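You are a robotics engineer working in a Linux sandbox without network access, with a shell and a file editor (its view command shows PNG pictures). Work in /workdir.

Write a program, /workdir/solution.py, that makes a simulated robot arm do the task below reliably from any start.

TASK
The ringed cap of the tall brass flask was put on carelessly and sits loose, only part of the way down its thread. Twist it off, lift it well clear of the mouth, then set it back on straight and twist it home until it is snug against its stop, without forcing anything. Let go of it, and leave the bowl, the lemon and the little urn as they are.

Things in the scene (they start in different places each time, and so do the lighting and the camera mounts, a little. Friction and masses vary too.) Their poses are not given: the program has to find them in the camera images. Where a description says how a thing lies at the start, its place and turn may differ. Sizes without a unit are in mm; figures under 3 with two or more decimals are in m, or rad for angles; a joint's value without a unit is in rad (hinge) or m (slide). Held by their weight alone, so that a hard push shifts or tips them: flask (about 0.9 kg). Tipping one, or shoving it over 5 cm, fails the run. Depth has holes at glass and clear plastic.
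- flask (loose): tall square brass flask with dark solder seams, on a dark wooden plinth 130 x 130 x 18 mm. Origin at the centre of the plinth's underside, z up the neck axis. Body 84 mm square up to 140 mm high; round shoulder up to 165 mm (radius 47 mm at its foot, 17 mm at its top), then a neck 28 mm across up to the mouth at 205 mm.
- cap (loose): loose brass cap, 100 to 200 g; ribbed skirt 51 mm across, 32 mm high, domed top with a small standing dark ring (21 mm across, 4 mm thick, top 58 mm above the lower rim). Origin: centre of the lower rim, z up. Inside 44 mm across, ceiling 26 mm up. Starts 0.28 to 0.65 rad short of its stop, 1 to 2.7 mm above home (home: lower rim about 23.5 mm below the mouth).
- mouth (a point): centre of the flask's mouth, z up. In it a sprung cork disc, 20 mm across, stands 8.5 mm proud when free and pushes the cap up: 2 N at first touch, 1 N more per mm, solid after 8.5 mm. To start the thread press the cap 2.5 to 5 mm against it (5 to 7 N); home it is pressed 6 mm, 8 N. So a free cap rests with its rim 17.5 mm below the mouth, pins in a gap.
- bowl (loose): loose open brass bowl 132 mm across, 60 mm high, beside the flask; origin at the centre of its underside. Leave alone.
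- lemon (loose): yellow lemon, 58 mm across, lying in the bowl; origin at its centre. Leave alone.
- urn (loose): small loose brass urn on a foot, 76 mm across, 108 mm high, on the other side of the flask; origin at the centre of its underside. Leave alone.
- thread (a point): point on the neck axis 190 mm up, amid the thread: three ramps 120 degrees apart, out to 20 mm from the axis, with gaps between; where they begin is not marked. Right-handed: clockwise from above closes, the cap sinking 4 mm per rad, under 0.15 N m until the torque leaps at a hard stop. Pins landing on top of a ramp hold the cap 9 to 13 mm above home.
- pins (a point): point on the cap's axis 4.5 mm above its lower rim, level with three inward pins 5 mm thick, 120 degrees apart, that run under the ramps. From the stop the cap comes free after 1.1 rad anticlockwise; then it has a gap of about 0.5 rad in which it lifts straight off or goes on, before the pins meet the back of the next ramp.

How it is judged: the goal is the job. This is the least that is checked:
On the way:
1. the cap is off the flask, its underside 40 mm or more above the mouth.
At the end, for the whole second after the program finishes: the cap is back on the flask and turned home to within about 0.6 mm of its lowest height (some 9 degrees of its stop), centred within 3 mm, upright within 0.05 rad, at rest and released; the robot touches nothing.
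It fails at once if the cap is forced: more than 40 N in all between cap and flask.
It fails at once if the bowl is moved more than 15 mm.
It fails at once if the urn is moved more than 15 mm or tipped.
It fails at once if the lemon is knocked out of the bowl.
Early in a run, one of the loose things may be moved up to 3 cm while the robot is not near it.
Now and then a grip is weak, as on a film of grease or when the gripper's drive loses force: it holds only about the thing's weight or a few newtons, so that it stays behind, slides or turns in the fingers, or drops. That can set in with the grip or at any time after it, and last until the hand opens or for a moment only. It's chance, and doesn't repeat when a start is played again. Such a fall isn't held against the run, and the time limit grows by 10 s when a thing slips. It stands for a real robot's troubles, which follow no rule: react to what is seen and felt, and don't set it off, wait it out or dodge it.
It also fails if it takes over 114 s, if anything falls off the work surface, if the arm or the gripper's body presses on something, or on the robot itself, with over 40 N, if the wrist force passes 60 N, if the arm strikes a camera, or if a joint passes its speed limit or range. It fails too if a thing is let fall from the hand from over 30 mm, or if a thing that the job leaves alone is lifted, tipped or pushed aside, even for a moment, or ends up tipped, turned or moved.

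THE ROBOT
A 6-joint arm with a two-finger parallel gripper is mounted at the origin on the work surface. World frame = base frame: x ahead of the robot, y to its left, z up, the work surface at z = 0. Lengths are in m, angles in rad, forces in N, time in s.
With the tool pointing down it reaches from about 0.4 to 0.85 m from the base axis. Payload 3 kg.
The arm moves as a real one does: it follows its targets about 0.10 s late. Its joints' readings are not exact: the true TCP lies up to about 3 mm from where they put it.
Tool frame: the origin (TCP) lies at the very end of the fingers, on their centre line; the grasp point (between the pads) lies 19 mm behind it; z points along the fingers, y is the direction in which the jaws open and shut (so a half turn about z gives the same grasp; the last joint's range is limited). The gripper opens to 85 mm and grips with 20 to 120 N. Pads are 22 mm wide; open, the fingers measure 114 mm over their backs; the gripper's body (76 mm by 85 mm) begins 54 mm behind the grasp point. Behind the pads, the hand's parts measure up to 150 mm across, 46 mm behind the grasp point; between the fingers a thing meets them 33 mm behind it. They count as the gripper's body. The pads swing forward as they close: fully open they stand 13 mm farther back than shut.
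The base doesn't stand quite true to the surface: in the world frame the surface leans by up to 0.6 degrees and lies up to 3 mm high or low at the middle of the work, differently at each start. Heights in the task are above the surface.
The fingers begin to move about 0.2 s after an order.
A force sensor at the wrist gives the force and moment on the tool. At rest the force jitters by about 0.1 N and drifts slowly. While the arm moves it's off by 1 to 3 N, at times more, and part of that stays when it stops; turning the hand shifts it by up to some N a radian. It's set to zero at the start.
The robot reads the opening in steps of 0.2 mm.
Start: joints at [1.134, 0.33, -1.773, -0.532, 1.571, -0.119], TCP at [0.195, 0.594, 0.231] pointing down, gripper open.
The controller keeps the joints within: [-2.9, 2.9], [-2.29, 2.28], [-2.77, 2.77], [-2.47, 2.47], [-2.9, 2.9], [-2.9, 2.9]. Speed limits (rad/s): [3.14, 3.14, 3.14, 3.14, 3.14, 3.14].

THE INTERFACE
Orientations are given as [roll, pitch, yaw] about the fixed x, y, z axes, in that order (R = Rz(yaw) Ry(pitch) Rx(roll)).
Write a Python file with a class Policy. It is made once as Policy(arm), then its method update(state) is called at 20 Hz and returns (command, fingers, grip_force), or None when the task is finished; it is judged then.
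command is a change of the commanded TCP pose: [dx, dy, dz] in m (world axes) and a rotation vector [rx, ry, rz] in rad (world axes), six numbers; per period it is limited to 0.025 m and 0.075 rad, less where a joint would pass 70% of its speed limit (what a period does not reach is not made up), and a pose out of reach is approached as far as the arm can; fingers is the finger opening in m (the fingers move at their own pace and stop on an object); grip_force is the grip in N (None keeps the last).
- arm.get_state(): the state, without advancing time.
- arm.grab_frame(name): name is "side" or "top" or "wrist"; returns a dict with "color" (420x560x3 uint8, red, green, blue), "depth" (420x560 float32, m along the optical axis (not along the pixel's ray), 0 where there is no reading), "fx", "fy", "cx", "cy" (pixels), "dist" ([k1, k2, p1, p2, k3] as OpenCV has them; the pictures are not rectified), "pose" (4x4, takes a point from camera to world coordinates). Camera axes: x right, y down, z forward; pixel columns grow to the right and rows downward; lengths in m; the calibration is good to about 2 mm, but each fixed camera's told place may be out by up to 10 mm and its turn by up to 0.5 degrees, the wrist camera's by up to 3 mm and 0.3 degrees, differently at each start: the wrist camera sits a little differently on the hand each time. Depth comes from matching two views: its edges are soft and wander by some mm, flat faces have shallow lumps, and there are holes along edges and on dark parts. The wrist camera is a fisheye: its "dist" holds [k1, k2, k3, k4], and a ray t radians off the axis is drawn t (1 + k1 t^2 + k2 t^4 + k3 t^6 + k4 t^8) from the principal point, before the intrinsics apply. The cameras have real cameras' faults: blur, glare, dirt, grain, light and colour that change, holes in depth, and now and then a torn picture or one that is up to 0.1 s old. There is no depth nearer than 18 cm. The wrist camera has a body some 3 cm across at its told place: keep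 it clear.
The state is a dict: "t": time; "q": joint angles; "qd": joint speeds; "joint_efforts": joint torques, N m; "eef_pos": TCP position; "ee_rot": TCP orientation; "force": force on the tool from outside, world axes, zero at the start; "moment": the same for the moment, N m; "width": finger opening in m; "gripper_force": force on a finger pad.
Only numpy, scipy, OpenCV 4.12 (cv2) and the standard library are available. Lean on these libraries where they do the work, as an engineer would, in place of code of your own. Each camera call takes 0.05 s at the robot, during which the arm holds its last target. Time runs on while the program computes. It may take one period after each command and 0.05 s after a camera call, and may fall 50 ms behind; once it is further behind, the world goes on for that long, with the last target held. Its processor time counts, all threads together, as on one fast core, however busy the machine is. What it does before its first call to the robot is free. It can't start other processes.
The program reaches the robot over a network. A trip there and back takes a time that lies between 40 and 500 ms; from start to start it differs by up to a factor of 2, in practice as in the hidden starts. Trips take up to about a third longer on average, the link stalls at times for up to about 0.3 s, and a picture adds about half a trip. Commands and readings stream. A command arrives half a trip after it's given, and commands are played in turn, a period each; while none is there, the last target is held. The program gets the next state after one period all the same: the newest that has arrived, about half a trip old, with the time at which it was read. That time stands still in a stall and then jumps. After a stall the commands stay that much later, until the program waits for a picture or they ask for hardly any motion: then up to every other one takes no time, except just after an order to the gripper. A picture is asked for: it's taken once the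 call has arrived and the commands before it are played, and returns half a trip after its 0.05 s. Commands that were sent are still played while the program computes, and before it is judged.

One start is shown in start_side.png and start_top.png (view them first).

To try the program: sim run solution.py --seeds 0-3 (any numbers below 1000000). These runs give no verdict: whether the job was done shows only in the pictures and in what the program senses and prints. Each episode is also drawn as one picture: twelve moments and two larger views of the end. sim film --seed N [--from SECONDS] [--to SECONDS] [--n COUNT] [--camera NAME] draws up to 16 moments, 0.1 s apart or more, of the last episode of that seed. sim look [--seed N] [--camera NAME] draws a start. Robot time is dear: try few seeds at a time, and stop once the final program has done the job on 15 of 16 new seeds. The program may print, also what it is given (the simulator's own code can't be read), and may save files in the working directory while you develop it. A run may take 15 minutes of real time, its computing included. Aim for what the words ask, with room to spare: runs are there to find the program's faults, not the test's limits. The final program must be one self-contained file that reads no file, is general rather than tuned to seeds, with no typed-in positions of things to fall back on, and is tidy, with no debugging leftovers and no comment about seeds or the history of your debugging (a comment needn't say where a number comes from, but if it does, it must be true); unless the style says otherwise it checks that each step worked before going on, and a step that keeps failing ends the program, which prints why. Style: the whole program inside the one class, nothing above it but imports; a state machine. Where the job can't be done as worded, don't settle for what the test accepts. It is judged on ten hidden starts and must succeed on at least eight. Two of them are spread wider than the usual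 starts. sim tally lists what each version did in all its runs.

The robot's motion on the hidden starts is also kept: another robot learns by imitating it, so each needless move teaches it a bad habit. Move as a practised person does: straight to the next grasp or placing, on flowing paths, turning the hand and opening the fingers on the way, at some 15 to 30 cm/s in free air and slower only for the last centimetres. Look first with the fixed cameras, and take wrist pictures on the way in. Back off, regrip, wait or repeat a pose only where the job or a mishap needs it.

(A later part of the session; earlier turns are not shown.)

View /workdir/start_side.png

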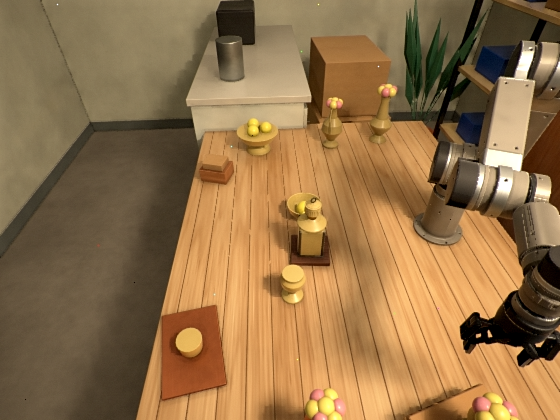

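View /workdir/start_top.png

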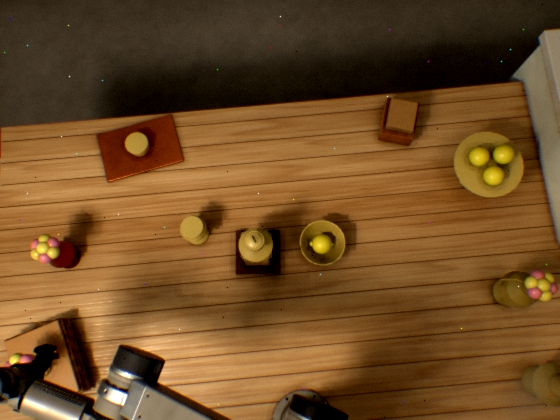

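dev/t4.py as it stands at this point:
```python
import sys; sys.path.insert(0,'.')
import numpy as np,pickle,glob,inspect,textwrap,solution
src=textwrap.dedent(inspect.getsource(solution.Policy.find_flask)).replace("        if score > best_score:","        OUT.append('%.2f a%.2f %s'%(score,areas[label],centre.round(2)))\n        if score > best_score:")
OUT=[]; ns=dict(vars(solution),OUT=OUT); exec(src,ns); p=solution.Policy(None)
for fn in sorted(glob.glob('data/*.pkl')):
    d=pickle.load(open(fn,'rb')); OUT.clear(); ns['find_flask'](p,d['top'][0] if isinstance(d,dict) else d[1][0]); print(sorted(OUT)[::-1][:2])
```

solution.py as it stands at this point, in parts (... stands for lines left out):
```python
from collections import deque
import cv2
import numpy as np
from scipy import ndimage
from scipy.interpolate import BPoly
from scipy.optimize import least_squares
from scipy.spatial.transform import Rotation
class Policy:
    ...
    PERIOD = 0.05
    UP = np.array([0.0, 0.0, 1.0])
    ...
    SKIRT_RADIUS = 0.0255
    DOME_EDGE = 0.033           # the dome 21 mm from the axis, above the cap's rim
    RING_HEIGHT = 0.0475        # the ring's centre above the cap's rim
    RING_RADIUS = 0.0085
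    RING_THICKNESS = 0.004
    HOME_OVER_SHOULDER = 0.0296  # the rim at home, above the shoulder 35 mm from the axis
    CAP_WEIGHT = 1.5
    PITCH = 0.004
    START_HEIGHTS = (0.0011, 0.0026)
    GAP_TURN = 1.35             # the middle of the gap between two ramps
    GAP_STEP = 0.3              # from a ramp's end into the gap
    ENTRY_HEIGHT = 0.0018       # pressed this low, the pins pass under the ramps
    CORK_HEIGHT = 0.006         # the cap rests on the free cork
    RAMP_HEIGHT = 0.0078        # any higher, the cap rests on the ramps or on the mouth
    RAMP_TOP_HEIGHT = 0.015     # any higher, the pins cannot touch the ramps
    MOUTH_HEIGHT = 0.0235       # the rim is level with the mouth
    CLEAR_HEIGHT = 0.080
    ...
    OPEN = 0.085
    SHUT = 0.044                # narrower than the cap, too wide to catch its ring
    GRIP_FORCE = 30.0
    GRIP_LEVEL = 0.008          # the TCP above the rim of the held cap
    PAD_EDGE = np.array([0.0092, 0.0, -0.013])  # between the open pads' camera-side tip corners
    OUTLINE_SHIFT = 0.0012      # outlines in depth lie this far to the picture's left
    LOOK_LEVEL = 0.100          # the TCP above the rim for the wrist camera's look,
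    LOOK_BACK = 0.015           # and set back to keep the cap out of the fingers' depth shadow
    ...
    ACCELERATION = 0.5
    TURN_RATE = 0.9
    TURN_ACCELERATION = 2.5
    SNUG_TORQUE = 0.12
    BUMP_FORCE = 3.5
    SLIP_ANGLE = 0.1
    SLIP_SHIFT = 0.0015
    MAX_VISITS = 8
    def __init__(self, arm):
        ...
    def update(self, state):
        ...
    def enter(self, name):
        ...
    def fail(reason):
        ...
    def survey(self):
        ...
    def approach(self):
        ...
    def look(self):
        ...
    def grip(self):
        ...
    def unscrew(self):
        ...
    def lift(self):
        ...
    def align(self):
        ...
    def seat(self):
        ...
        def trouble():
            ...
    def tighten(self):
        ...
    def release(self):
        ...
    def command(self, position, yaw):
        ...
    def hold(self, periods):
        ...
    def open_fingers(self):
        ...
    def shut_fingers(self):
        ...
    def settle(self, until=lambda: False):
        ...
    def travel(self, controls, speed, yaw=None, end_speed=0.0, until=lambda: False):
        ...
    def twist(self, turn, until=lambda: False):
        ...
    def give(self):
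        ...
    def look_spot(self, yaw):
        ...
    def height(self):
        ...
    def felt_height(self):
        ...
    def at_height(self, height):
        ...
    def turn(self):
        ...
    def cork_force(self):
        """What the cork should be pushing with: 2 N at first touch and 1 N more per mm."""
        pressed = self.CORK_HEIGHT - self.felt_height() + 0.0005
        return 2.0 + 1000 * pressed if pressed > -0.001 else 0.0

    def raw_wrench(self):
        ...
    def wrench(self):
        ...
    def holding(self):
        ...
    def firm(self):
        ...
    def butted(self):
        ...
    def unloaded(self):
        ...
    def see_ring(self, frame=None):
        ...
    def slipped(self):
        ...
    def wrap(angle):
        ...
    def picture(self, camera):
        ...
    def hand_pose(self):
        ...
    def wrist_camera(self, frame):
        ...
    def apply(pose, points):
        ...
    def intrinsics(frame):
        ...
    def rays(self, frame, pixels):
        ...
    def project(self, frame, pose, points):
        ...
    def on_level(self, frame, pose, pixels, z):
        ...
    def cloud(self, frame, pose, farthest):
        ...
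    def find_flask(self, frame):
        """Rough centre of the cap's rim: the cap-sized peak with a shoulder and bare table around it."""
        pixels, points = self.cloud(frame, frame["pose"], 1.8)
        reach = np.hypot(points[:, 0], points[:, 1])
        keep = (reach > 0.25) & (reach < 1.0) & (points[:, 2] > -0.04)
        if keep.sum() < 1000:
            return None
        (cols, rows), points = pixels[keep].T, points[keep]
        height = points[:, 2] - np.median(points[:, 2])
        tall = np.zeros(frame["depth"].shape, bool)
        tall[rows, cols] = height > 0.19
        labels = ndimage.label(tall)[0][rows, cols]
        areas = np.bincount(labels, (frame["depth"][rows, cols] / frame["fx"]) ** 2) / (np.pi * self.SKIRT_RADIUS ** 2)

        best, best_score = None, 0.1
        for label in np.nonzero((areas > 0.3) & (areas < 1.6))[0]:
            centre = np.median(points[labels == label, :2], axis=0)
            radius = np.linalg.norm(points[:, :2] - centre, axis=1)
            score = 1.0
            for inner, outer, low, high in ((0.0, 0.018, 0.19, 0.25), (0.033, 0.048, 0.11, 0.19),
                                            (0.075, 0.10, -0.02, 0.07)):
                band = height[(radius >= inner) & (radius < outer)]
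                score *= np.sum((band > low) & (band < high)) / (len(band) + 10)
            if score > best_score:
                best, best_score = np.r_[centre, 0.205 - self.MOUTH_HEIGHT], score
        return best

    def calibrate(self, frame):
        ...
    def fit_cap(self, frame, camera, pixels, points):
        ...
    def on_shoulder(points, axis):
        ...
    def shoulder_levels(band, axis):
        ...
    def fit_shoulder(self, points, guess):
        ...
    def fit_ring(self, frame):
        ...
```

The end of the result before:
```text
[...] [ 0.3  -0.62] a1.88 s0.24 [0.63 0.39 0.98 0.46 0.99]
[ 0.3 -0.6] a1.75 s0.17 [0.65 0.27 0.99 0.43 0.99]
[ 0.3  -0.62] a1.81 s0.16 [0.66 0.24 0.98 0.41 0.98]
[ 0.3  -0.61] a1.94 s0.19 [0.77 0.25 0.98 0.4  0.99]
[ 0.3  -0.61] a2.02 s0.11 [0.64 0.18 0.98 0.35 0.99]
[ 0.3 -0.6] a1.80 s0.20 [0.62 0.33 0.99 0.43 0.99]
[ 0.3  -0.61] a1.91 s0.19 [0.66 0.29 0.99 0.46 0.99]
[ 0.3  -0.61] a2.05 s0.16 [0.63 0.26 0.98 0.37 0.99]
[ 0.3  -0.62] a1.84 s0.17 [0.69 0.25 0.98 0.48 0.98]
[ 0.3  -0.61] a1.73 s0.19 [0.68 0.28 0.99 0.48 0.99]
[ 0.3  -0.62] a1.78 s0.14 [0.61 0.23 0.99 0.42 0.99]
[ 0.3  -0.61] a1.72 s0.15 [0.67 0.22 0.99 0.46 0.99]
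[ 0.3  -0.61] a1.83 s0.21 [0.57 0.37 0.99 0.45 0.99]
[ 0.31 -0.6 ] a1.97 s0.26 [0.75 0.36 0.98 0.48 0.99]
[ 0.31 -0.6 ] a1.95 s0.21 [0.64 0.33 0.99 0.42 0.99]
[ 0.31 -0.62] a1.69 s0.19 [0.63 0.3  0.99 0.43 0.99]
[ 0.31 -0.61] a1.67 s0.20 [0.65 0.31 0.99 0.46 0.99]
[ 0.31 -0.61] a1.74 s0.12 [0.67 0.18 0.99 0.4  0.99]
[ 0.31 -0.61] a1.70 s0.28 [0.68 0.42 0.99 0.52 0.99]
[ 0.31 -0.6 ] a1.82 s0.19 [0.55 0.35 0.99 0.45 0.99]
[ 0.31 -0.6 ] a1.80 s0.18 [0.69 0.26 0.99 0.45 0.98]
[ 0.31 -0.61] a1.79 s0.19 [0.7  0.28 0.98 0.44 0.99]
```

```bash
cd /workdir; cat > dev/ed.py <<'E'
s=open('solution.py').read()
def rep(a,b):
    global s
    assert s.count(a)==1,a
    s=s.replace(a,b)
rep("best, best_score = None, 0.1","best, best_score = None, 0.05")
rep("(areas > 0.3) & (areas < 1.6)","(areas > 0.3) & (areas < 2.0)")
rep("            score = 1.0\n","            score = np.exp(-4 * np.log(areas[label] / 0.85) ** 2)\n")
open('solution.py','w').write(s)
E
python3 dev/ed.py; python3 dev/t4.py | sort | sed -n '1,4p'; python3 dev/t4.py | cut -d, -f2 | grep -v '^\[' | sort | tail -2
cat solution.py dev/tail.py > dev/run.py; sim run dev/run.py --seeds 100-109 | grep -v 'drawn\|printed'; sed -n 1,420p solution.py
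```

```text
['0.24 a0.72 [0.65 0.19]', '0.02 a1.79 [ 0.31 -0.61]']
['0.28 a0.67 [0.62 0.02]', '0.01 a1.95 [ 0.31 -0.6 ]']
['0.32 a0.61 [ 0.56 -0.05]', '0.01 a1.98 [ 0.29 -0.6 ]']
['0.33 a0.74 [ 0.68 -0.1 ]', '0.02 a1.80 [ 0.3  -0.61]']
 '0.03 a1.69 [ 0.31 -0.62]']
 '0.04 a1.70 [ 0.31 -0.61]']
seed 100: ran (24.54 s, 0.38 s of it while the program computed)
  peaks (forces smoothed over 0.04 s; joint_speed as a share of its limit): {'wrist_N': 8.65, 'joint_speed': 0.31}
    The cap is back on and snug against its stop.
    |approach@0.8 |look@4.2 sh[ -1.99   1.75 -31.07] |grip@5.0 h=2.01 rim=[696.81  -4.15 181.82] ring(0.076 [0.67 0.  ] q0.85) |unscrew@7.6 Fz=5.43 turn=0.503 w=50.2 |lift@9.1 |align@10.8 ring(0.125 [0.34 0.34] q0.84) sh[  0.03   1.28 -32.23] |seat@11.5 |tighten@15.7 Fz=4.8/4.9 |release@20.8 Mz=0.15 turn=-0.137 Fz=9.4 give=[-0.25 -0.08] |look@22.3 sh[ -1.51   1.43 -29.3 ] |done@23.1 h=-0.47 rim=[697.22  -3.82 179.33]
    grip lat 0.4 Fz 1.6 Mz 0.02; unscrew lat 1.2 Fz 5.0 Mz 0.03; lift lat 2.2 Fz 4.5 Mz 0.03; seat lat 1.5 Fz 3.5 Mz 0.02; tighten lat 3.1 Fz 8.3 Mz 0.16; release lat 2.3 Fz 8.1 Mz 0.29; 
    unscrew d -0.8..0.2; lift d -0.8..0.4; seat d -2.1..1.9; tighten d -0.6..0.7; 
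seed 101: ran (24.28 s, 0.43 s of it while the program computed)
  peaks (forces smoothed over 0.04 s; joint_speed as a share of its limit): {'wrist_N': 8.92, 'joint_speed': 0.33}
    The cap is back on and snug against its stop.
    |approach@1.0 |look@4.4 sh[  0.62   0.86 -31.22] |grip@5.2 h=1.65 rim=[ 561.29 -131.83  179.94] ring(0.744 [0. 0.] q0.86) |unscrew@7.8 Fz=6.29 turn=0.412 w=50.2 |lift@9.4 |align@11.1 ring(0.736 [0.33 0.33] q0.85) sh[  1.45   0.09 -31.62] |seat@11.9 |tighten@16.1 Fz=4.7/4.9 |release@20.4 Mz=0.14 turn=-0.076 Fz=9.7 give=[-0.33 -0.15] |look@22.0 sh[  0.79   0.75 -29.85] |done@22.8 h=0.11 rim=[ 561.52 -131.03  178.39]
    grip lat 0.3 Fz 1.2 Mz 0.03; unscrew lat 1.5 Fz 5.4 Mz 0.04; lift lat 5.4 Fz 7.3 Mz 0.03; seat lat 0.9 Fz 3.4 Mz 0.03; tighten lat 4.3 Fz 8.4 Mz 0.15; release lat 4.3 Fz 9.1 Mz 0.26; 
    unscrew d 0.0..0.5; lift d -0.6..0.9; seat d -1.2..1.1; tighten d -0.2..1.2; 
seed 102: ran (22.5 s, 0.32 s of it while the program computed)
  peaks (forces smoothed over 0.04 s; joint_speed as a share of its limit): {'wrist_N': 9.22, 'joint_speed': 0.31}
    The cap is back on and snug against its stop.
    |approach@0.6 |look@3.5 sh[ -1.72   1.16 -31.3 ] |grip@4.2 h=2.04 rim=[558.16  35.75 179.17] ring(0.162 [0. 0.] q0.77) |unscrew@6.5 Fz=5.86 turn=0.509 w=50.0 |lift@8.1 |align@9.8 ring(0.114 [0.67 0.  ] q0.76) sh[  0.02   1.09 -31.97] |seat@10.5 |tighten@14.7 Fz=4.8/4.9 |release@18.9 Mz=0.12 turn=-0.071 Fz=9.5 give=[-0.19 -0.01] |look@20.3 sh[ -1.17   2.01 -29.38] |done@21.1 h=0.16 rim=[557.68  36.46 177.3 ]
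    grip lat 0.1 Fz 1.1 Mz 0.01; unscrew lat 0.7 Fz 5.2 Mz 0.03; lift lat 2.8 Fz 5.4 Mz 0.03; seat lat 1.5 Fz 3.2 Mz 0.02; tighten lat 2.9 Fz 7.9 Mz 0.12; release lat 4.2 Fz 9.0 Mz 0.27; 
    unscrew d -0.6..0.1; lift d -1.1..1.3; seat d -1.5..0.7; tighten d -0.5..1.2; 
seed 103: ran (25.0 s, 0.47 s of it while the program computed)
  peaks (forces smoothed over 0.04 s; joint_speed as a share of its limit): {'wrist_N': 9.48, 'joint_speed': 0.33}
    The cap is back on and snug against its stop.
    |approach@0.8 |look@3.9 sh[ -0.43   1.04 -31.1 ] |grip@4.6 h=1.69 rim=[447.79 -75.42 179.21] ring(1.064 [-0.34  0.  ] q0.79) |unscrew@7.3 Fz=5.88 turn=0.423 w=50.0 |lift@8.8 |align@10.6 ring(1.022 [0.34 0.67] q0.83) sh[  0.83   0.02 -31.66] |seat@11.2 |tighten@15.4 Fz=3.9/4.8 |release@21.1 Mz=0.13 turn=-0.200 Fz=9.7 give=[-0.8  -0.92] |look@22.8 sh[ -0.05   2.24 -29.09] |done@23.5 h=-0.33 rim=[447.81 -74.47 177.19]
    grip lat 2.0 Fz 2.7 Mz 0.03; unscrew lat 0.5 Fz 5.0 Mz 0.04; lift lat 2.0 Fz 5.0 Mz 0.04; seat lat 0.9 Fz 2.1 Mz 0.03; tighten lat 4.8 Fz 7.9 Mz 0.12; release lat 3.8 Fz 9.1 Mz 0.22; 
    unscrew d -0.5..0.2; lift d -1.6..1.5; seat d -2.0..0.5; tighten d -0.9..0.9; 
seed 104: ran (23.84 s, 0.37 s of it while the program computed)
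  peaks (forces smoothed over 0.04 s; joint_speed as a share of its limit): {'wrist_N': 8.82, 'joint_speed': 0.32}
    The cap is back on and snug against its stop.
    |approach@0.9 |look@3.6 sh[ -1.61   1.39 -30.93] |grip@4.5 h=1.74 rim=[525.66  87.2  181.51] ring(-0.142 [0.33 0.33] q0.86) |unscrew@7.4 Fz=6.20 turn=0.435 w=50.0 |lift@9.0 |align@10.8 ring(-0.145 [0.67 0.33] q0.89) sh[ -0.07   0.89 -31.46] |seat@11.5 |tighten@15.7 Fz=5.3/5.0 |release@19.9 Mz=0.12 turn=-0.056 Fz=9.4 give=[-0.15 -0.01] |look@21.5 sh[ -1.1    1.99 -29.67] |done@22.4 h=-0.01 rim=[525.88  87.25 179.76]
    grip lat 0.2 Fz 0.8 Mz 0.02; unscrew lat 0.7 Fz 5.4 Mz 0.03; lift lat 2.5 Fz 5.9 Mz 0.03; seat lat 1.4 Fz 3.5 Mz 0.02; tighten lat 2.6 Fz 7.6 Mz 0.12; release lat 3.5 Fz 8.3 Mz 0.26; 
    unscrew d -0.3..0.3; lift d -0.5..2.5; seat d -1.0..1.7; tighten d -0.3..1.0; 
seed 105: ran (23.88 s, 0.42 s of it while the program computed)
  peaks (forces smoothed over 0.04 s; joint_speed as a share of its limit): {'wrist_N': 8.8, 'joint_speed': 0.31}
    The cap is back on and snug against its stop.
    |approach@0.9 |look@3.5 sh[ -1.68   0.66 -31.3 ] |grip@4.4 h=1.98 rim=[583.26 173.26 184.36] ring(0.211 [0.   0.33] q0.83) |unscrew@7.0 Fz=5.75 turn=0.496 w=49.8 |lift@8.5 |align@10.2 ring(0.140 [0.66 0.33] q0.85) sh[ -0.96   0.7  -31.7 ] |seat@10.9 |tighten@15.2 Fz=4.9/4.9 |release@19.9 Mz=0.13 turn=-0.118 Fz=9.4 give=[-0.17 -0.04] |look@21.5 sh[ -2.33   1.75 -29.1 ] |done@22.4 h=0.20 rim=[583.16 173.82 182.58]
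    grip lat 0.3 Fz 1.3 Mz 0.03; unscrew lat 1.2 Fz 4.6 Mz 0.05; lift lat 2.5 Fz 5.3 Mz 0.03; seat lat 1.5 Fz 3.1 Mz 0.02; tighten lat 2.8 Fz 7.6 Mz 0.13; release lat 3.6 Fz 8.3 Mz 0.27; 
    unscrew d -0.5..0.3; lift d -0.8..1.2; seat d -1.4..1.7; tighten d -0.2..0.8; 
seed 106: ran (22.71 s, 0.38 s of it while the program computed)
  peaks (forces smoothed over 0.04 s; joint_speed as a share of its limit): {'wrist_N': 8.21, 'joint_speed': 0.33}
    The cap is back on and snug against its stop.
    |approach@0.8 |look@4.3 sh[  0.7    2.16 -31.04] |grip@5.1 h=1.62 rim=[ 540.07 -110.28  179.22] ring(0.463 [0.33 0.66] q0.77) |unscrew@7.6 Fz=6.51 turn=0.405 w=50.4 |lift@9.1 |align@10.9 ring(0.469 [0.33 0.66] q0.90) sh[  0.5    1.22 -31.12] |seat@11.5 |tighten@15.6 Fz=4.9/4.7 |release@19.0 Mz=0.13 turn=0.028 Fz=9.4 give=[-0.22 -0.09] |look@20.5 sh[  0.81   2.05 -29.61] |done@21.3 h=0.34 rim=[ 540.32 -109.42  177.94]
    grip lat 0.3 Fz 1.2 Mz 0.03; unscrew lat 0.7 Fz 5.5 Mz 0.02; lift lat 3.0 Fz 6.6 Mz 0.02; seat lat 1.2 Fz 3.4 Mz 0.02; tighten lat 4.2 Fz 8.3 Mz 0.12; release lat 3.5 Fz 8.0 Mz 0.18; 
    unscrew d -0.4..0.3; lift d -1.2..1.8; seat d -1.0..0.6; tighten d -0.1..1.4; 
seed 107: ran (24.11 s, 0.63 s of it while the program computed)
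  peaks (forces smoothed over 0.04 s; joint_speed as a share of its limit): {'wrist_N': 8.8, 'joint_speed': 0.3}
    The cap is back on and snug against its stop.
    |approach@1.0 |look@3.9 sh[ -0.74   1.39 -31.66] |grip@4.7 h=2.20 rim=[612.16  91.68 182.83] ring(0.766 [ 0.   -0.34] q0.83) |unscrew@7.2 Fz=5.20 turn=0.551 w=49.8 |lift@8.7 |align@10.4 ring(0.773 [0. 0.] q0.83) sh[ -0.62   1.2  -32.48] |seat@11.0 |tighten@15.1 Fz=4.3/5.0 |release@20.4 Mz=0.14 turn=-0.152 Fz=9.0 give=[-0.59 -0.72] |look@22.0 sh[  0.6    0.76 -29.6 ] |done@22.7 h=-0.56 rim=[612.08  92.69 180.07]
    grip lat 3.7 Fz 1.3 Mz 0.03; unscrew lat 0.6 Fz 4.0 Mz 0.03; lift lat 1.9 Fz 4.3 Mz 0.04; seat lat 1.2 Fz 2.5 Mz 0.04; tighten lat 4.8 Fz 7.6 Mz 0.15; release lat 2.9 Fz 8.9 Mz 0.20; 
    unscrew d -0.7..-0.3; lift d -1.3..0.6; seat d -1.9..0.5; tighten d -0.8..0.7; 
seed 108: ran (23.36 s, 0.25 s of it while the program computed)
  peaks (forces smoothed over 0.04 s; joint_speed as a share of its limit): {'wrist_N': 8.06, 'joint_speed': 0.3}
    The cap is back on and snug against its stop.
    |approach@0.7 |look@4.1 sh[  0.95   1.99 -32.2 ] |grip@4.8 h=2.34 rim=[605.94 -67.74 184.01] ring(0.475 [0. 0.] q0.84) |unscrew@7.4 Fz=5.40 turn=0.585 w=50.4 |lift@8.8 |align@10.6 ring(0.495 [0.34 0.  ] q0.86) sh[  1.57   1.58 -32.54] |seat@11.2 |tighten@15.3 Fz=4.5/4.8 |release@19.7 Mz=0.15 turn=-0.076 Fz=9.5 give=[-0.22 -0.14] |look@21.2 sh[  1.28   1.71 -29.94] |done@21.9 h=-0.08 rim=[606.05 -67.04 181.6 ]
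    grip lat 0.3 Fz 1.3 Mz 0.02; unscrew lat 1.2 Fz 4.1 Mz 0.02; lift lat 1.5 Fz 4.4 Mz 0.02; seat lat 0.8 Fz 2.6 Mz 0.02; tighten lat 3.2 Fz 7.5 Mz 0.15; release lat 3.5 Fz 7.7 Mz 0.21; 
    unscrew d -0.8..0.0; lift d -1.7..2.2; seat d -1.9..1.8; tighten d -0.4..1.1; 
seed 109: ran (23.87 s, 0.56 s of it while the program computed)
  peaks (forces smoothed over 0.04 s; joint_speed as a share of its limit): {'wrist_N': 8.2, 'joint_speed': 0.33}
    The cap is back on and snug against its stop.
    |approach@0.7 |look@3.3 sh[ -0.19   0.06 -31.28] |grip@3.9 h=1.77 rim=[450.59 109.38 183.5 ] ring(0.096 [0.33 0.33] q0.76) |unscrew@6.4 Fz=6.20 turn=0.443 w=50.4 |lift@7.9 |align@9.7 ring(0.180 [-0.33  0.33] q0.86) sh[  1.23   0.2  -31.9 ] |seat@10.3 |tighten@14.5 Fz=3.0/4.8 ring(0.172 [0.   0.33] q0.72) |release@20.3 Mz=0.15 turn=-0.148 Fz=9.1 give=[-0.2  -0.11] |look@21.8 sh[ -0.62   0.26 -29.42] |done@22.5 h=-0.38 rim=[451.16 109.87 181.34]
    grip lat 0.3 Fz 0.6 Mz 0.01; unscrew lat 1.3 Fz 4.8 Mz 0.03; lift lat 1.7 Fz 4.5 Mz 0.03; seat lat 0.8 Fz 1.5 Mz 0.03; tighten lat 2.1 Fz 7.5 Mz 0.15; release lat 2.8 Fz 8.4 Mz 0.25; 
    unscrew d -1.4..0.4; lift d -1.9..0.7; seat d -3.0..0.5; tighten d -8.4..-0.6; 
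10 run
from collections import deque

import cv2
import numpy as np
from scipy import ndimage
from scipy.interpolate import BPoly
from scipy.optimize import least_squares
from scipy.spatial.transform import Rotation


class Policy:
    """Twists the flask's cap off, lifts it clear, puts it back and twists it home.

    A state machine. Each state is a generator that yields one command per period and
    returns the name of the next state:

        survey > approach > look > grip > unscrew > lift > align > seat > tighten > release > look

    A slip leads to "release"; "look" and "grip" then take the job up from where the cap is.
    The cap's "height" is measured up from home, its "turn" anticlockwise from the stop.
    """

    PERIOD = 0.05
    UP = np.array([0.0, 0.0, 1.0])

    # Cap and flask.
    SKIRT_RADIUS = 0.0255
    DOME_EDGE = 0.033           # the dome 21 mm from the axis, above the cap's rim
    RING_HEIGHT = 0.0475        # the ring's centre above the cap's rim
    RING_RADIUS = 0.0085
    RING_THICKNESS = 0.004
    HOME_OVER_SHOULDER = 0.0296  # the rim at home, above the shoulder 35 mm from the axis
    CAP_WEIGHT = 1.5
    PITCH = 0.004
    START_HEIGHTS = (0.0011, 0.0026)
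    GAP_TURN = 1.35             # the middle of the gap between two ramps
    GAP_STEP = 0.3              # from a ramp's end into the gap
    ENTRY_HEIGHT = 0.0018       # pressed this low, the pins pass under the ramps
    CORK_HEIGHT = 0.006         # the cap rests on the free cork
    RAMP_HEIGHT = 0.0078        # any higher, the cap rests on the ramps or on the mouth
    RAMP_TOP_HEIGHT = 0.015     # any higher, the pins cannot touch the ramps
    MOUTH_HEIGHT = 0.0235       # the rim is level with the mouth
    CLEAR_HEIGHT = 0.080

    # Hand.
    OPEN = 0.085
    SHUT = 0.044                # narrower than the cap, too wide to catch its ring
    GRIP_FORCE = 30.0
    GRIP_LEVEL = 0.008          # the TCP above the rim of the held cap
    PAD_EDGE = np.array([0.0092, 0.0, -0.013])  # between the open pads' camera-side tip corners
    OUTLINE_SHIFT = 0.0012      # outlines in depth lie this far to the picture's left
    LOOK_LEVEL = 0.100          # the TCP above the rim for the wrist camera's look,
    LOOK_BACK = 0.015           # and set back to keep the cap out of the fingers' depth shadow

    # Motion and touch.
    ACCELERATION = 0.5
    TURN_RATE = 0.9
    TURN_ACCELERATION = 2.5
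    SNUG_TORQUE = 0.12
    BUMP_FORCE = 3.5
    SLIP_ANGLE = 0.1
    SLIP_SHIFT = 0.0015
    MAX_VISITS = 8

    def __init__(self, arm):
        self.arm = arm
        self.state = None
        self.wrenches = deque(maxlen=6)
        self.zero = np.zeros(6)
        self.position = self.yaw = None     # the commanded TCP pose
        self.speed = 0.0
        self.fingers = self.OPEN

        self.told_mount = None      # the wrist camera's pose on the hand as told,
        self.mount = None           # and as calibrated
        self.rim = None             # centre of the cap's rim as last seen
        self.axis = None            # the flask's axis at its shoulder as last seen
        self.neck_offset = None     # from there to the cap's centre when it is on the thread
        self.home_z = None          # the rim's z at home
        self.stop_angle = None      # the ring's heading with the cap at the stop
        self.ring = None            # the ring's angle and shift in the hand
        self.grip_home_z = None     # the commanded TCP's z with the held cap at home
        self.gap_turn = self.GAP_TURN
        self.way_known = False      # the cap can go down by the very way it came up
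        self.slid = False           # the cap hangs in a grip that cannot be trusted
        self.been_clear = False
        self.snug = False

        self.visits = {}
        self.name = "survey"
        self.routine = self.survey()

    def update(self, state):
        self.state = state
        self.wrenches.append(np.r_[state["force"], state["moment"]])
        if self.position is None:
            self.position, self.yaw = np.array(state["eef_pos"]), state["ee_rot"][2]
        while self.name not in ("done", "failed"):
            try:
                return next(self.routine)
            except StopIteration as end:
                self.enter(end.value)
        return None

    def enter(self, name):
        self.visits[name] = self.visits.get(name, 0) + 1
        if self.visits[name] > self.MAX_VISITS:
            name = self.fail(f"the step '{name}' came up {self.MAX_VISITS} times and the job is still not done")
        self.name = name
        if name not in ("done", "failed"):
            self.routine = getattr(self, name)()

    @staticmethod
    def fail(reason):
        print("Giving up:", reason)
        return "failed"

    # ------------------------------------------------------------------ states

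    def survey(self):
        """Find the flask with the top camera, and note the wrist camera's told place while at rest."""
        for _ in range(4):
            self.rim = self.find_flask(self.picture("top"))
            if self.rim is not None:
                self.told_mount = np.linalg.solve(self.hand_pose(), self.picture("wrist")["pose"])
                return "approach"
            yield from self.hold(2)
        return self.fail("the top camera does not show the flask")

    def approach(self):
        """Arc over the table to the spot from which the wrist camera looks at the cap."""
        yaw = np.arctan2(self.rim[1], self.rim[0])
        spot = self.look_spot(yaw)
        via = (self.position + spot) / 2
        via[:2] *= max(1.0, 0.5 / np.linalg.norm(via[:2]))  # keeps the path out from the base
        via[2] = spot[2] + 0.08
        yield from self.travel([via, spot], 0.28, yaw=yaw)
        return "look"

    def look(self):
        """Measure the cap and the flask from close by, and decide what is left to do."""
        for _ in range(5):
            yield from self.hold(6)
            frame = self.picture("wrist")
            if np.linalg.norm(self.state["eef_pos"] - self.position) > 0.008:
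                yield from self.hold(10)
                frame = self.picture("wrist")
                self.position = np.array(self.state["eef_pos"])  # the arm fell short of its commands
            if self.mount is None:
                self.mount = self.calibrate(frame)
            camera = self.wrist_camera(frame)
            pixels, points = self.cloud(frame, camera, 0.35)
            rim, whole = self.fit_cap(frame, camera, pixels, points)
            if rim is None:
                continue
            self.rim = rim
            axis = self.fit_shoulder(points, rim)
            if np.linalg.norm(self.look_spot(self.yaw)[:2] - self.position[:2]) > 0.022 or not whole:
                yield from self.travel([self.look_spot(self.yaw)], 0.15)
            elif axis is not None and self.mount is not None:
                break
        else:
            return self.fail("the wrist camera does not show the cap on the flask")

        self.axis = axis
        # The shoulder's level is taken both about its own axis and about the cap's; their errors differ.
        shoulder = (axis[2] + np.median(self.shoulder_levels(self.on_shoulder(points, rim), rim))) / 2
        height = rim[2] - shoulder - self.HOME_OVER_SHOULDER
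        if self.snug and height < 0.001:
            print("The cap is back on and snug against its stop.")
            return "done"
        if self.stop_angle is None:
            # Blend the measured height with what is known of the start.
            self.home_z = rim[2] - 0.7 * np.clip(height, *self.START_HEIGHTS) - 0.3 * np.mean(self.START_HEIGHTS)
            self.neck_offset = rim[:2] - axis[:2]
        return "grip"

    def grip(self):
        """Come down around the cap, close on its skirt and note how it sits in the hand."""
        self.snug = self.slid = self.way_known = False
        self.zero = self.raw_wrench()
        target = self.rim + self.GRIP_LEVEL * self.UP
        path = [target + above * self.UP for above in (0.07, 0.05, 0.01)]
        bumped = lambda: self.wrench()[2] > 2 * self.BUMP_FORCE
        if not ((yield from self.travel(path, 0.15, end_speed=0.025, until=bumped))
                and (yield from self.travel([target], 0.025, until=bumped))):
            return "release"

        if not (yield from self.shut_fingers()):
            if not ((yield from self.open_fingers()) and (yield from self.shut_fingers())):
                return "release"
        self.ring = self.see_ring()
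        if not self.firm():
            return "release"
        if self.ring is None or np.linalg.norm(self.ring[1]) > 0.0045:
            self.mount = None  # the cap is not where it was aimed at: calibrate afresh
            return "release"

        height = self.rim[2] - self.home_z
        heading = self.yaw + self.ring[0]
        if self.stop_angle is None:
            self.stop_angle = heading - height / self.PITCH
        else:
            # The ring looks the same after half a turn: the cap's height tells which half it is in.
            likely = min(height / self.PITCH, self.GAP_TURN)
            self.stop_angle = heading - likely - self.wrap(heading - likely - self.stop_angle)
        self.grip_home_z = self.position[2] - height
        if height > self.RAMP_HEIGHT:
            return "lift"
        self.way_known = True
        return "seat" if self.been_clear else "unscrew"

    def unscrew(self):
        """Turn the cap to the gap. Held down against the cork, its pins run free of the ramps."""
        yield from self.twist(self.gap_turn, until=lambda: self.butted() or not self.firm())
        return "release" if not self.firm() or (self.unloaded() and self.slipped()) else "lift"

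    def lift(self):
        """Draw the cap off the neck, gently until the pins are past the ramps."""
        start = self.position
        snagged = lambda: self.wrench()[2] < -self.BUMP_FORCE and self.felt_height() < self.MOUTH_HEIGHT
        trouble = lambda: snagged() or self.butted() or not self.firm()
        # Joint friction draws the hand toward the base as it starts to rise: aim a little outward.
        outward = np.r_[0.0012 * start[:2] / np.linalg.norm(start[:2]), 0.0]
        legs = (([start + outward, start + outward + 0.008 * self.UP], 0.012, 0.012),
                ([start + 0.022 * self.UP], 0.04, 0.04),
                ([self.at_height(self.CLEAR_HEIGHT)], 0.15, 0.0))
        for path, speed, end_speed in legs:
            if not (yield from self.travel(path, speed, end_speed=end_speed, until=trouble)):
                break
        else:
            return "align"

        if not self.firm():
            self.slid = True
            return "seat"
        # The pins are either still under the ramps, or across the gap against the back of the next ones.
        correction = self.GAP_STEP if snagged() else -self.GAP_STEP
        self.way_known = False
        yield from self.travel([start], 0.03)
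        if self.slipped():
            return "release"
        self.gap_turn = self.turn() + correction
        yield from self.twist(self.gap_turn)
        yield from self.settle()
        return "lift"

    def align(self):
        """With the cap held clear, see that it came along and line it up with the neck and the gap."""
        yield from self.hold(3)
        frame = self.picture("wrist")
        if not self.holding():
            return "release"
        ring = self.see_ring(frame)
        moved = np.inf if ring is None else np.linalg.norm(ring[1] - self.ring[1])
        self.slid = moved > self.SLIP_SHIFT or not self.firm()
        self.been_clear = self.been_clear or moved < 0.004
        self.ring = ring or self.ring
        self.zero = self.raw_wrench()

        axis = self.fit_shoulder(self.cloud(frame, self.wrist_camera(frame), 0.35)[1], self.axis)
        if axis is not None:
            over_neck = np.r_[axis[:2] + self.neck_offset, self.position[2]]
            if np.linalg.norm(over_neck - self.position) > (0.003 if self.way_known else 0.001):
                self.way_known = False
                yield from self.travel([over_neck], 0.05)
        if abs(self.turn() - self.gap_turn) > self.SLIP_ANGLE:
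            self.way_known = False
            yield from self.twist(self.gap_turn)
        return "seat"

    def seat(self):
        """Lower the cap over the neck and press it against the cork, low enough for the thread.

        A cap that has slid in the fingers is only set down, to be gripped afresh.
        """
        near = self.MOUTH_HEIGHT + 0.018

        def trouble():
            limit = self.BUMP_FORCE if self.felt_height() < near else 3 * self.BUMP_FORCE
            return self.wrench()[2] > self.cork_force() + limit or not self.holding()

        # The arm is stiff and the readings are late: go slowly wherever metal could meet metal.
        if self.slid:
            legs = ((near, 0.15, 0.006), (self.CORK_HEIGHT, 0.006, 0.0))
        else:
            slow = 0.012 if self.way_known else 0.004
            legs = ((self.MOUTH_HEIGHT, 0.15, slow), (self.RAMP_TOP_HEIGHT, slow, slow),
                    (self.CORK_HEIGHT, 0.005, 0.005), (self.ENTRY_HEIGHT, 0.01, 0.0))
        for height, speed, end_speed in legs:
            if height < self.height() and not (
                    yield from self.travel([self.at_height(height)], speed, end_speed=end_speed, until=trouble)):
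                break
        else:
            yield from self.settle(until=trouble)
            if not trouble():
                return "release" if self.slid or (self.unloaded() and self.slipped()) else "tighten"
        if not self.holding():
            return "release"

        touched = self.felt_height()
        yield from self.travel([self.at_height(touched + 0.002)], 0.1)
        if self.slid or touched < self.RAMP_HEIGHT or self.slipped():
            return "release"
        if touched < self.RAMP_TOP_HEIGHT:
            # The pins met the top of a ramp, which is highest where the gap begins.
            self.gap_turn += self.GAP_STEP if touched > 0.011 else -self.GAP_STEP
        self.way_known = False
        return "lift"

    def tighten(self):
        """Screw the cap down just ahead of the ramps, creeping over the last stretch until the torque leaps."""
        rate, lead, doubted_at = 0.0, 0.0007, np.inf
        while self.wrench()[5] < self.SNUG_TORQUE:
            turn = self.turn()
            if turn < -0.6 or not self.firm():
                return "release"
            if self.unloaded() and turn < doubted_at - 0.25:
                # The pins may only be riding the ramps, so the first time press a little further.
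                if np.isfinite(doubted_at) or self.slipped():
                    return "release"
                rate, lead, doubted_at = 0.0, lead + 0.001, turn
            touching = self.wrench()[5] > 0.5 * self.SNUG_TORQUE
            creep = 0.05 if touching else 0.1
            rate = min(rate + self.TURN_ACCELERATION * self.PERIOD, np.clip(2.5 * (turn - 0.12), creep, self.TURN_RATE))
            sink = np.clip(self.height() - (self.PITCH * turn - lead), 0.0, 0.005 * self.PERIOD)
            if self.wrench()[2] > 9.0:
                sink = 0.0
            yield self.command(self.position - sink * self.UP + self.give(), self.yaw - rate * self.PERIOD)
        # A hand that still carries the cork's push is not slipping, so the torque is the stop's.
        self.snug = self.firm() and self.wrench()[2] > 5.0 and self.turn() < 0.35
        return "release"

    def release(self):
        """Let go and rise to the looking spot."""
        if not (yield from self.open_fingers()):
            return self.fail("the fingers do not open")
        bearing = np.arctan2(self.rim[1], self.rim[0])
        yaw = np.clip(self.yaw, bearing - 1.4, bearing + 1.4)  # leaves the last joint room for another twist
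        spot = self.look_spot(yaw)
        yield from self.travel([np.r_[self.position[:2], spot[2] - 0.02], spot], 0.2, yaw=yaw)
        return "look"

    # ------------------------------------------------------------------ motion

    def command(self, position, yaw):
        change = np.r_[position - self.position, 0.0, 0.0, yaw - self.yaw]
        self.position, self.yaw = position, yaw
        self.speed = np.linalg.norm(change[:3]) / self.PERIOD
        return change, self.fingers, self.GRIP_FORCE

    def hold(self, periods):
        for _ in range(periods):
            yield self.command(self.position, self.yaw)

    def open_fingers(self):
        self.fingers = self.OPEN
        for _ in range(40):
            if self.state["width"] > 0.06:
                return True
            yield from self.hold(1)
        return False

    def shut_fingers(self):
        """Close on the cap, zeroing the force readings just before the touch. False unless the grip is firm."""
        self.fingers = self.SHUT
        pressing = 0
        for _ in range(40):
            if self.state["width"] > 0.06:
                self.zero = self.raw_wrench() - [0, 0, self.CAP_WEIGHT, 0, 0, 0]
            pressing += self.holding()
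            if self.firm() or pressing > 6:
                break
            yield from self.hold(1)
        return self.firm()

    def settle(self, until=lambda: False):
        """Hold until the readings have caught up with the commanded height and heading."""
        for _ in range(25):
            level = abs(self.state["eef_pos"][2] - self.position[2]) < 0.002
            if until() or (level and abs(self.wrap(self.state["ee_rot"][2] - self.yaw)) < 0.03):
                return
            yield from self.hold(1)

    def travel(self, controls, speed, yaw=None, end_speed=0.0, until=lambda: False):
        """Follow the Bezier curve through the control points. False if `until` cut it short."""
        curve = BPoly(np.array([self.position, *controls])[:, None], [0, 1])
        marks = np.linspace(0, 1, 60)
        lengths = np.r_[0, np.cumsum(np.linalg.norm(np.diff(curve(marks), axis=0), axis=1))]
        yaws = [self.yaw, self.yaw if yaw is None else yaw]
        speed = min(speed, self.TURN_RATE * lengths[-1] / (abs(yaws[1] - yaws[0]) + 1e-9))
        done = 0.0
        while done < lengths[-1]:
            if until():
                self.speed = 0.0
                return False
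            gain = self.ACCELERATION * self.PERIOD
            braking = np.sqrt(end_speed ** 2 + gain ** 2 / 4 + 2 * self.ACCELERATION * (lengths[-1] - done)) - gain / 2
            done += min(speed, self.speed + gain, max(braking, end_speed, 0.005)) * self.PERIOD
            yield self.command(curve(np.interp(done, lengths, marks)), np.interp(done, [0, lengths[-1]], yaws))
        return True

    def twist(self, turn, until=lambda: False):
        """Turn the held cap to the given turn. False if `until` cut it short."""
        start, angle = self.yaw, turn - self.turn()
        periods = int(np.ceil(np.sqrt(5 * abs(angle) / self.TURN_ACCELERATION) / self.PERIOD))
        for phase in np.linspace(0, np.pi, periods + 1)[1:]:
            if until():
                return False
            yield self.command(self.position + self.give(), start + angle * (1 - np.cos(phase)) / 2)
        return True

    def give(self):
        """A step sideways that eases the side load on the flask, read from the moment on the wrist."""
        moment = self.wrench()[3:5]
        size = np.linalg.norm(moment)
        speed = np.clip(0.003 * (size - 0.15), 0.0, 0.002)
        return np.array([-moment[1], moment[0], 0.0]) / (size + 1e-9) * speed * self.PERIOD

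    def look_spot(self, yaw):
```

```bash
cd /workdir; cat > dev/ed.py <<'E'
import re
s=open('solution.py').read()
def rep(a,b):
    global s
    assert s.count(a)==1,a
    s=s.replace(a,b)
rep('''        rate, lead, doubted_at = 0.0, 0.0007, np.inf
''','''        # Too light a push from the cork means that the cap sits higher in the fingers than reckoned.
        self.grip_home_z -= np.clip((self.cork_force() - self.wrench()[2] - 0.5) / self.CORK_RATE, 0.0, 0.0015)
        rate, lead, doubted_at = 0.0, 0.0007, np.inf
''')
rep('''            touching = self.wrench()[5] > 0.5 * self.SNUG_TORQUE
            creep = 0.05 if touching else 0.1
            rate = min(rate + self.TURN_ACCELERATION * self.PERIOD, np.clip(2.5 * (turn - 0.12), creep, self.TURN_RATE))
            sink = np.clip(self.height() - (self.PITCH * turn - lead), 0.0, 0.005 * self.PERIOD)
            if self.wrench()[2] > 9.0:
                sink = 0.0
''','''            creep = 0.04 if self.wrench()[5] > 0.5 * self.SNUG_TORQUE else 0.09
            wanted = np.clip(2.5 * (turn - 0.1), creep, self.TURN_RATE)
            rate = min(rate + self.TURN_ACCELERATION * self.PERIOD, wanted)
            excess = self.height() - min(self.PITCH * turn - lead, self.ENTRY_HEIGHT)
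            sink = np.clip(excess, 0.0, 0.005 * self.PERIOD) if self.wrench()[2] < 9.0 else 0.0
''')
rep("2.0 + 1000 * pressed","2.0 + self.CORK_RATE * pressed")
rep("    PITCH = 0.004\n","    CORK_RATE = 1000.0\n    PITCH = 0.004\n")
rep("SLIP_ANGLE = 0.1\n","SLIP_ANGLE = 0.12\n")
rep('''        periods = int(np.ceil(np.sqrt(5 * abs(angle) / self.TURN_ACCELERATION) / self.PERIOD))
''','''        duration = max(np.pi * np.sqrt(abs(angle) / (2 * self.TURN_ACCELERATION)), abs(angle) / self.TURN_RATE)
        periods = int(np.ceil(duration / self.PERIOD))
''')
rep('"""What the cork should be pushing with: 2 N at first touch and 1 N more per mm."""','"""What the cork should be pushing with; closing the fingers presses the cap down a little too."""')
s=s.replace("self.state","self.sensed").replace("self.name","self.state")
rep('''    SKIRT_RADIUS = 0.0255
    DOME_EDGE = 0.033           # the dome 21 mm from the axis, above the cap's rim
''','''    SKIRT_RADIUS = 0.0255
    DOME_EDGE = 0.033           # the dome 21 mm from the axis, above the cap's rim
''')
rep("    HOME_OVER_SHOULDER = 0.0296  # the rim at home, above the shoulder 35 mm from the axis","    HOME_RISE = 0.0296          # the rim at home, above the shoulder 35 mm from the axis")
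s=s.replace("HOME_OVER_SHOULDER","HOME_RISE")
rep("        self.sensed = None\n","        self.sensed = None                  # the robot's newest readings\n")
open('solution.py','w').write(s)
s=open('dev/tail.py').read()
s=s.replace("s.state","s.sensed").replace("s.name","s.state")
open('dev/tail.py','w').write(s)
E
python3 dev/ed.py
mk(){ cat solution.py dev/tail.py - > dev/run$1.py <<E
class Policy(Logged):
    greasy=None
    def fake(s,st):
        return dict(st,gripper_force=34.0) if s.greasy and st['width']<.056 else st
    def picture(s,c):
        f=super().picture(c); s.sensed=s.fake(s.sensed); return f
    def update(s,st):
        if s.greasy is None and s.state=='$2' and ($3): s.greasy=True; s.w=st['width']+$4
        out=super().update(s.fake(st))
        if out and s.greasy:
            if out[1]>.08: s.greasy=False
            else: return out[0],s.w,out[2]
        return out
E
}
mk A unscrew True 0.0012; mk B seat "s.height()<.004" 0.0012; mk C tighten "s.turn()<.6" 0.0012; mk D lift "s.height()>.03" 0.0008
i=40; for k in A B C D; do sim run dev/run$k.py --seeds $i | grep -v 'drawn\|printed'; i=$((i+1)); done
```

```text
seed 40: ran (34.0 s, 1.03 s of it while the program computed)
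  peaks (forces smoothed over 0.04 s; joint_speed as a share of its limit): {'wrist_N': 9.11, 'joint_speed': 0.34}
    The cap is back on and snug against its stop.
    |approach@0.7 |look@3.5 sh[ -2.36   1.14 -30.48] |grip@4.3 h=1.62 rim=[537.9   49.24 183.29] ring(-0.182 [ 0.34 -0.68] q0.89) |release@6.8 |look@8.3 sh[ -3.34  -0.21 -30.07] |grip@8.9 h=1.45 rim=[538.49  50.07 182.87] ring(-0.184 [ 0.68 -0.34] q0.88) |unscrew@11.4 Fz=5.91 turn=0.362 w=49.6 |lift@12.9 |align@14.7 ring(-0.219 [1.02 0.34] q0.77) sh[ -1.09  -0.71 -31.07] |seat@15.2 ring(-0.224 [1.02 0.  ] q0.76) |tighten@19.6 Fz=3.1/6.0 ring(-0.168 [0.68 0.  ] q0.81) |release@23.1 Mz=0.02 turn=0.064 Fz=6.5 give=[-0.18 -0.86] |look@24.7 sh[ -1.98   0.53 -29.87] |grip@25.4 h=0.65 rim=[538.26  50.02 182.07] ring(-0.173 [ 0.68 -0.34] q0.88) |seat@27.9 Fz=6.73 turn=0.109 w=49.8 |tighten@27.9 Fz=6.7/7.1 |release@30.2 Mz=0.17 turn=-0.044 Fz=10.1 give=[-0.53 -1.16] |look@31.8 sh[ -2.17   1.34 -29.21] |done@32.5 h=0.14 rim=[538.38  49.85 181.56]
    grip lat 4.0 Fz 2.2 Mz 0.03; unscrew lat 2.3 Fz 4.8 Mz 0.02; lift lat 3.0 Fz 3.9 Mz 0.02; seat lat 0.3 Fz 0.3 Mz 0.01; tighten lat 3.9 Fz 8.7 Mz 0.19; release lat 3.0 Fz 8.6 Mz 0.22; 
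    unscrew d -2.0..-0.1; lift d -2.2..0.8; seat d -4.7..1.3; tighten d -7.6..2.2; 
1 run
seed 41: ran (24.39 s, 0.31 s of it while the program computed)
  peaks (forces smoothed over 0.04 s; joint_speed as a share of its limit): {'wrist_N': 7.64, 'joint_speed': 0.32}
    The cap is back on and snug against its stop.
    |approach@0.9 |look@3.6 sh[ -1.72  -0.29 -30.84] |grip@4.6 h=1.73 rim=[614.12 124.91 183.52] ring(0.632 [-0.33 -0.33] q0.85) |unscrew@7.2 Fz=6.24 turn=0.432 w=50.4 |lift@8.6 |align@10.4 ring(0.628 [0. 0.] q0.89) sh[  0.42  -1.23 -31.4 ] |seat@11.1 |tighten@15.4 Fz=4.5/4.8 |release@20.5 Mz=0.12 turn=-0.135 Fz=8.8 give=[-0.06 -0.11] |look@22.0 sh[ -0.7    0.17 -29.51] |done@22.9 h=-0.15 rim=[613.79 125.21 181.64]
    grip lat 0.6 Fz 1.3 Mz 0.02; unscrew lat 0.7 Fz 5.2 Mz 0.02; lift lat 1.9 Fz 5.6 Mz 0.02; seat lat 1.1 Fz 3.3 Mz 0.02; tighten lat 2.7 Fz 7.7 Mz 0.13; release lat 2.9 Fz 6.9 Mz 0.13; 
    unscrew d -0.4..0.3; lift d -0.4..2.0; seat d -1.6..1.1; tighten d -1.3..0.2; 
1 run
seed 42: ran (29.71 s, 0.5 s of it while the program computed)
  peaks (forces smoothed over 0.04 s; joint_speed as a share of its limit): {'wrist_N': 8.82, 'joint_speed': 0.32}
    The cap is back on and snug against its stop.
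    |approach@0.7 |look@3.5 sh[ -0.37   1.82 -31.39] |grip@4.2 h=1.91 rim=[539.05 101.8  187.01] ring(0.604 [0.   0.33] q0.78) |release@6.7 |look@8.4 sh[ -0.5    1.78 -31.39] |grip@9.2 h=1.88 rim=[539.18 102.01 187.01] ring(0.599 [0.33 0.33] q0.78) |unscrew@11.8 Fz=5.67 turn=0.470 w=50.4 |lift@13.3 |align@15.0 ring(0.558 [0.   0.33] q0.89) sh[ -0.18   2.47 -31.66] |seat@15.6 |tighten@19.9 Fz=4.6/4.9 |release@25.8 Mz=0.15 turn=-0.208 Fz=9.4 give=[-0.28 -0.49] |look@27.4 sh[ -0.3    1.8  -28.97] |done@28.2 h=-0.49 rim=[539.04 101.94 184.64]
    grip lat 0.4 Fz 1.8 Mz 0.04; unscrew lat 1.9 Fz 4.6 Mz 0.04; lift lat 2.6 Fz 5.4 Mz 0.05; seat lat 1.4 Fz 2.9 Mz 0.03; tighten lat 3.9 Fz 7.7 Mz 0.15; release lat 4.1 Fz 8.5 Mz 0.27; 
    unscrew d -0.6..0.1; lift d -1.0..1.1; seat d -1.9..1.0; tighten d -0.7..0.2; 
1 run
seed 43: ran (23.12 s, 0.38 s of it while the program computed)
  peaks (forces smoothed over 0.04 s; joint_speed as a share of its limit): {'wrist_N': 8.32, 'joint_speed': 0.33}
    The cap is back on and snug against its stop.
    |approach@0.7 |look@3.9 sh[  0.37   0.68 -31.29] |grip@4.7 h=1.72 rim=[510.47 -76.34 183.66] ring(0.896 [-0.33  0.33] q0.84) |unscrew@7.1 Fz=6.36 turn=0.429 w=49.6 |lift@8.6 |align@10.4 ring(0.879 [-0.33  0.33] q0.85) sh[  1.22   0.29 -31.6 ] |seat@11.2 |tighten@15.3 Fz=5.3/5.0 |release@19.1 Mz=0.13 turn=-0.019 Fz=9.1 give=[-0.09 -0.09] |look@20.8 sh[ -0.12   1.01 -29.23] |done@21.7 h=-0.03 rim=[510.39 -75.72 181.91]
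    grip lat 0.4 Fz 1.2 Mz 0.03; unscrew lat 1.1 Fz 5.8 Mz 0.02; lift lat 2.5 Fz 6.2 Mz 0.03; seat lat 1.0 Fz 3.8 Mz 0.02; tighten lat 3.0 Fz 7.6 Mz 0.13; release lat 3.5 Fz 8.0 Mz 0.27; 
    unscrew d 0.1..0.6; lift d -0.9..1.4; seat d -1.8..0.8; tighten d -0.3..0.9; 
1 run
```

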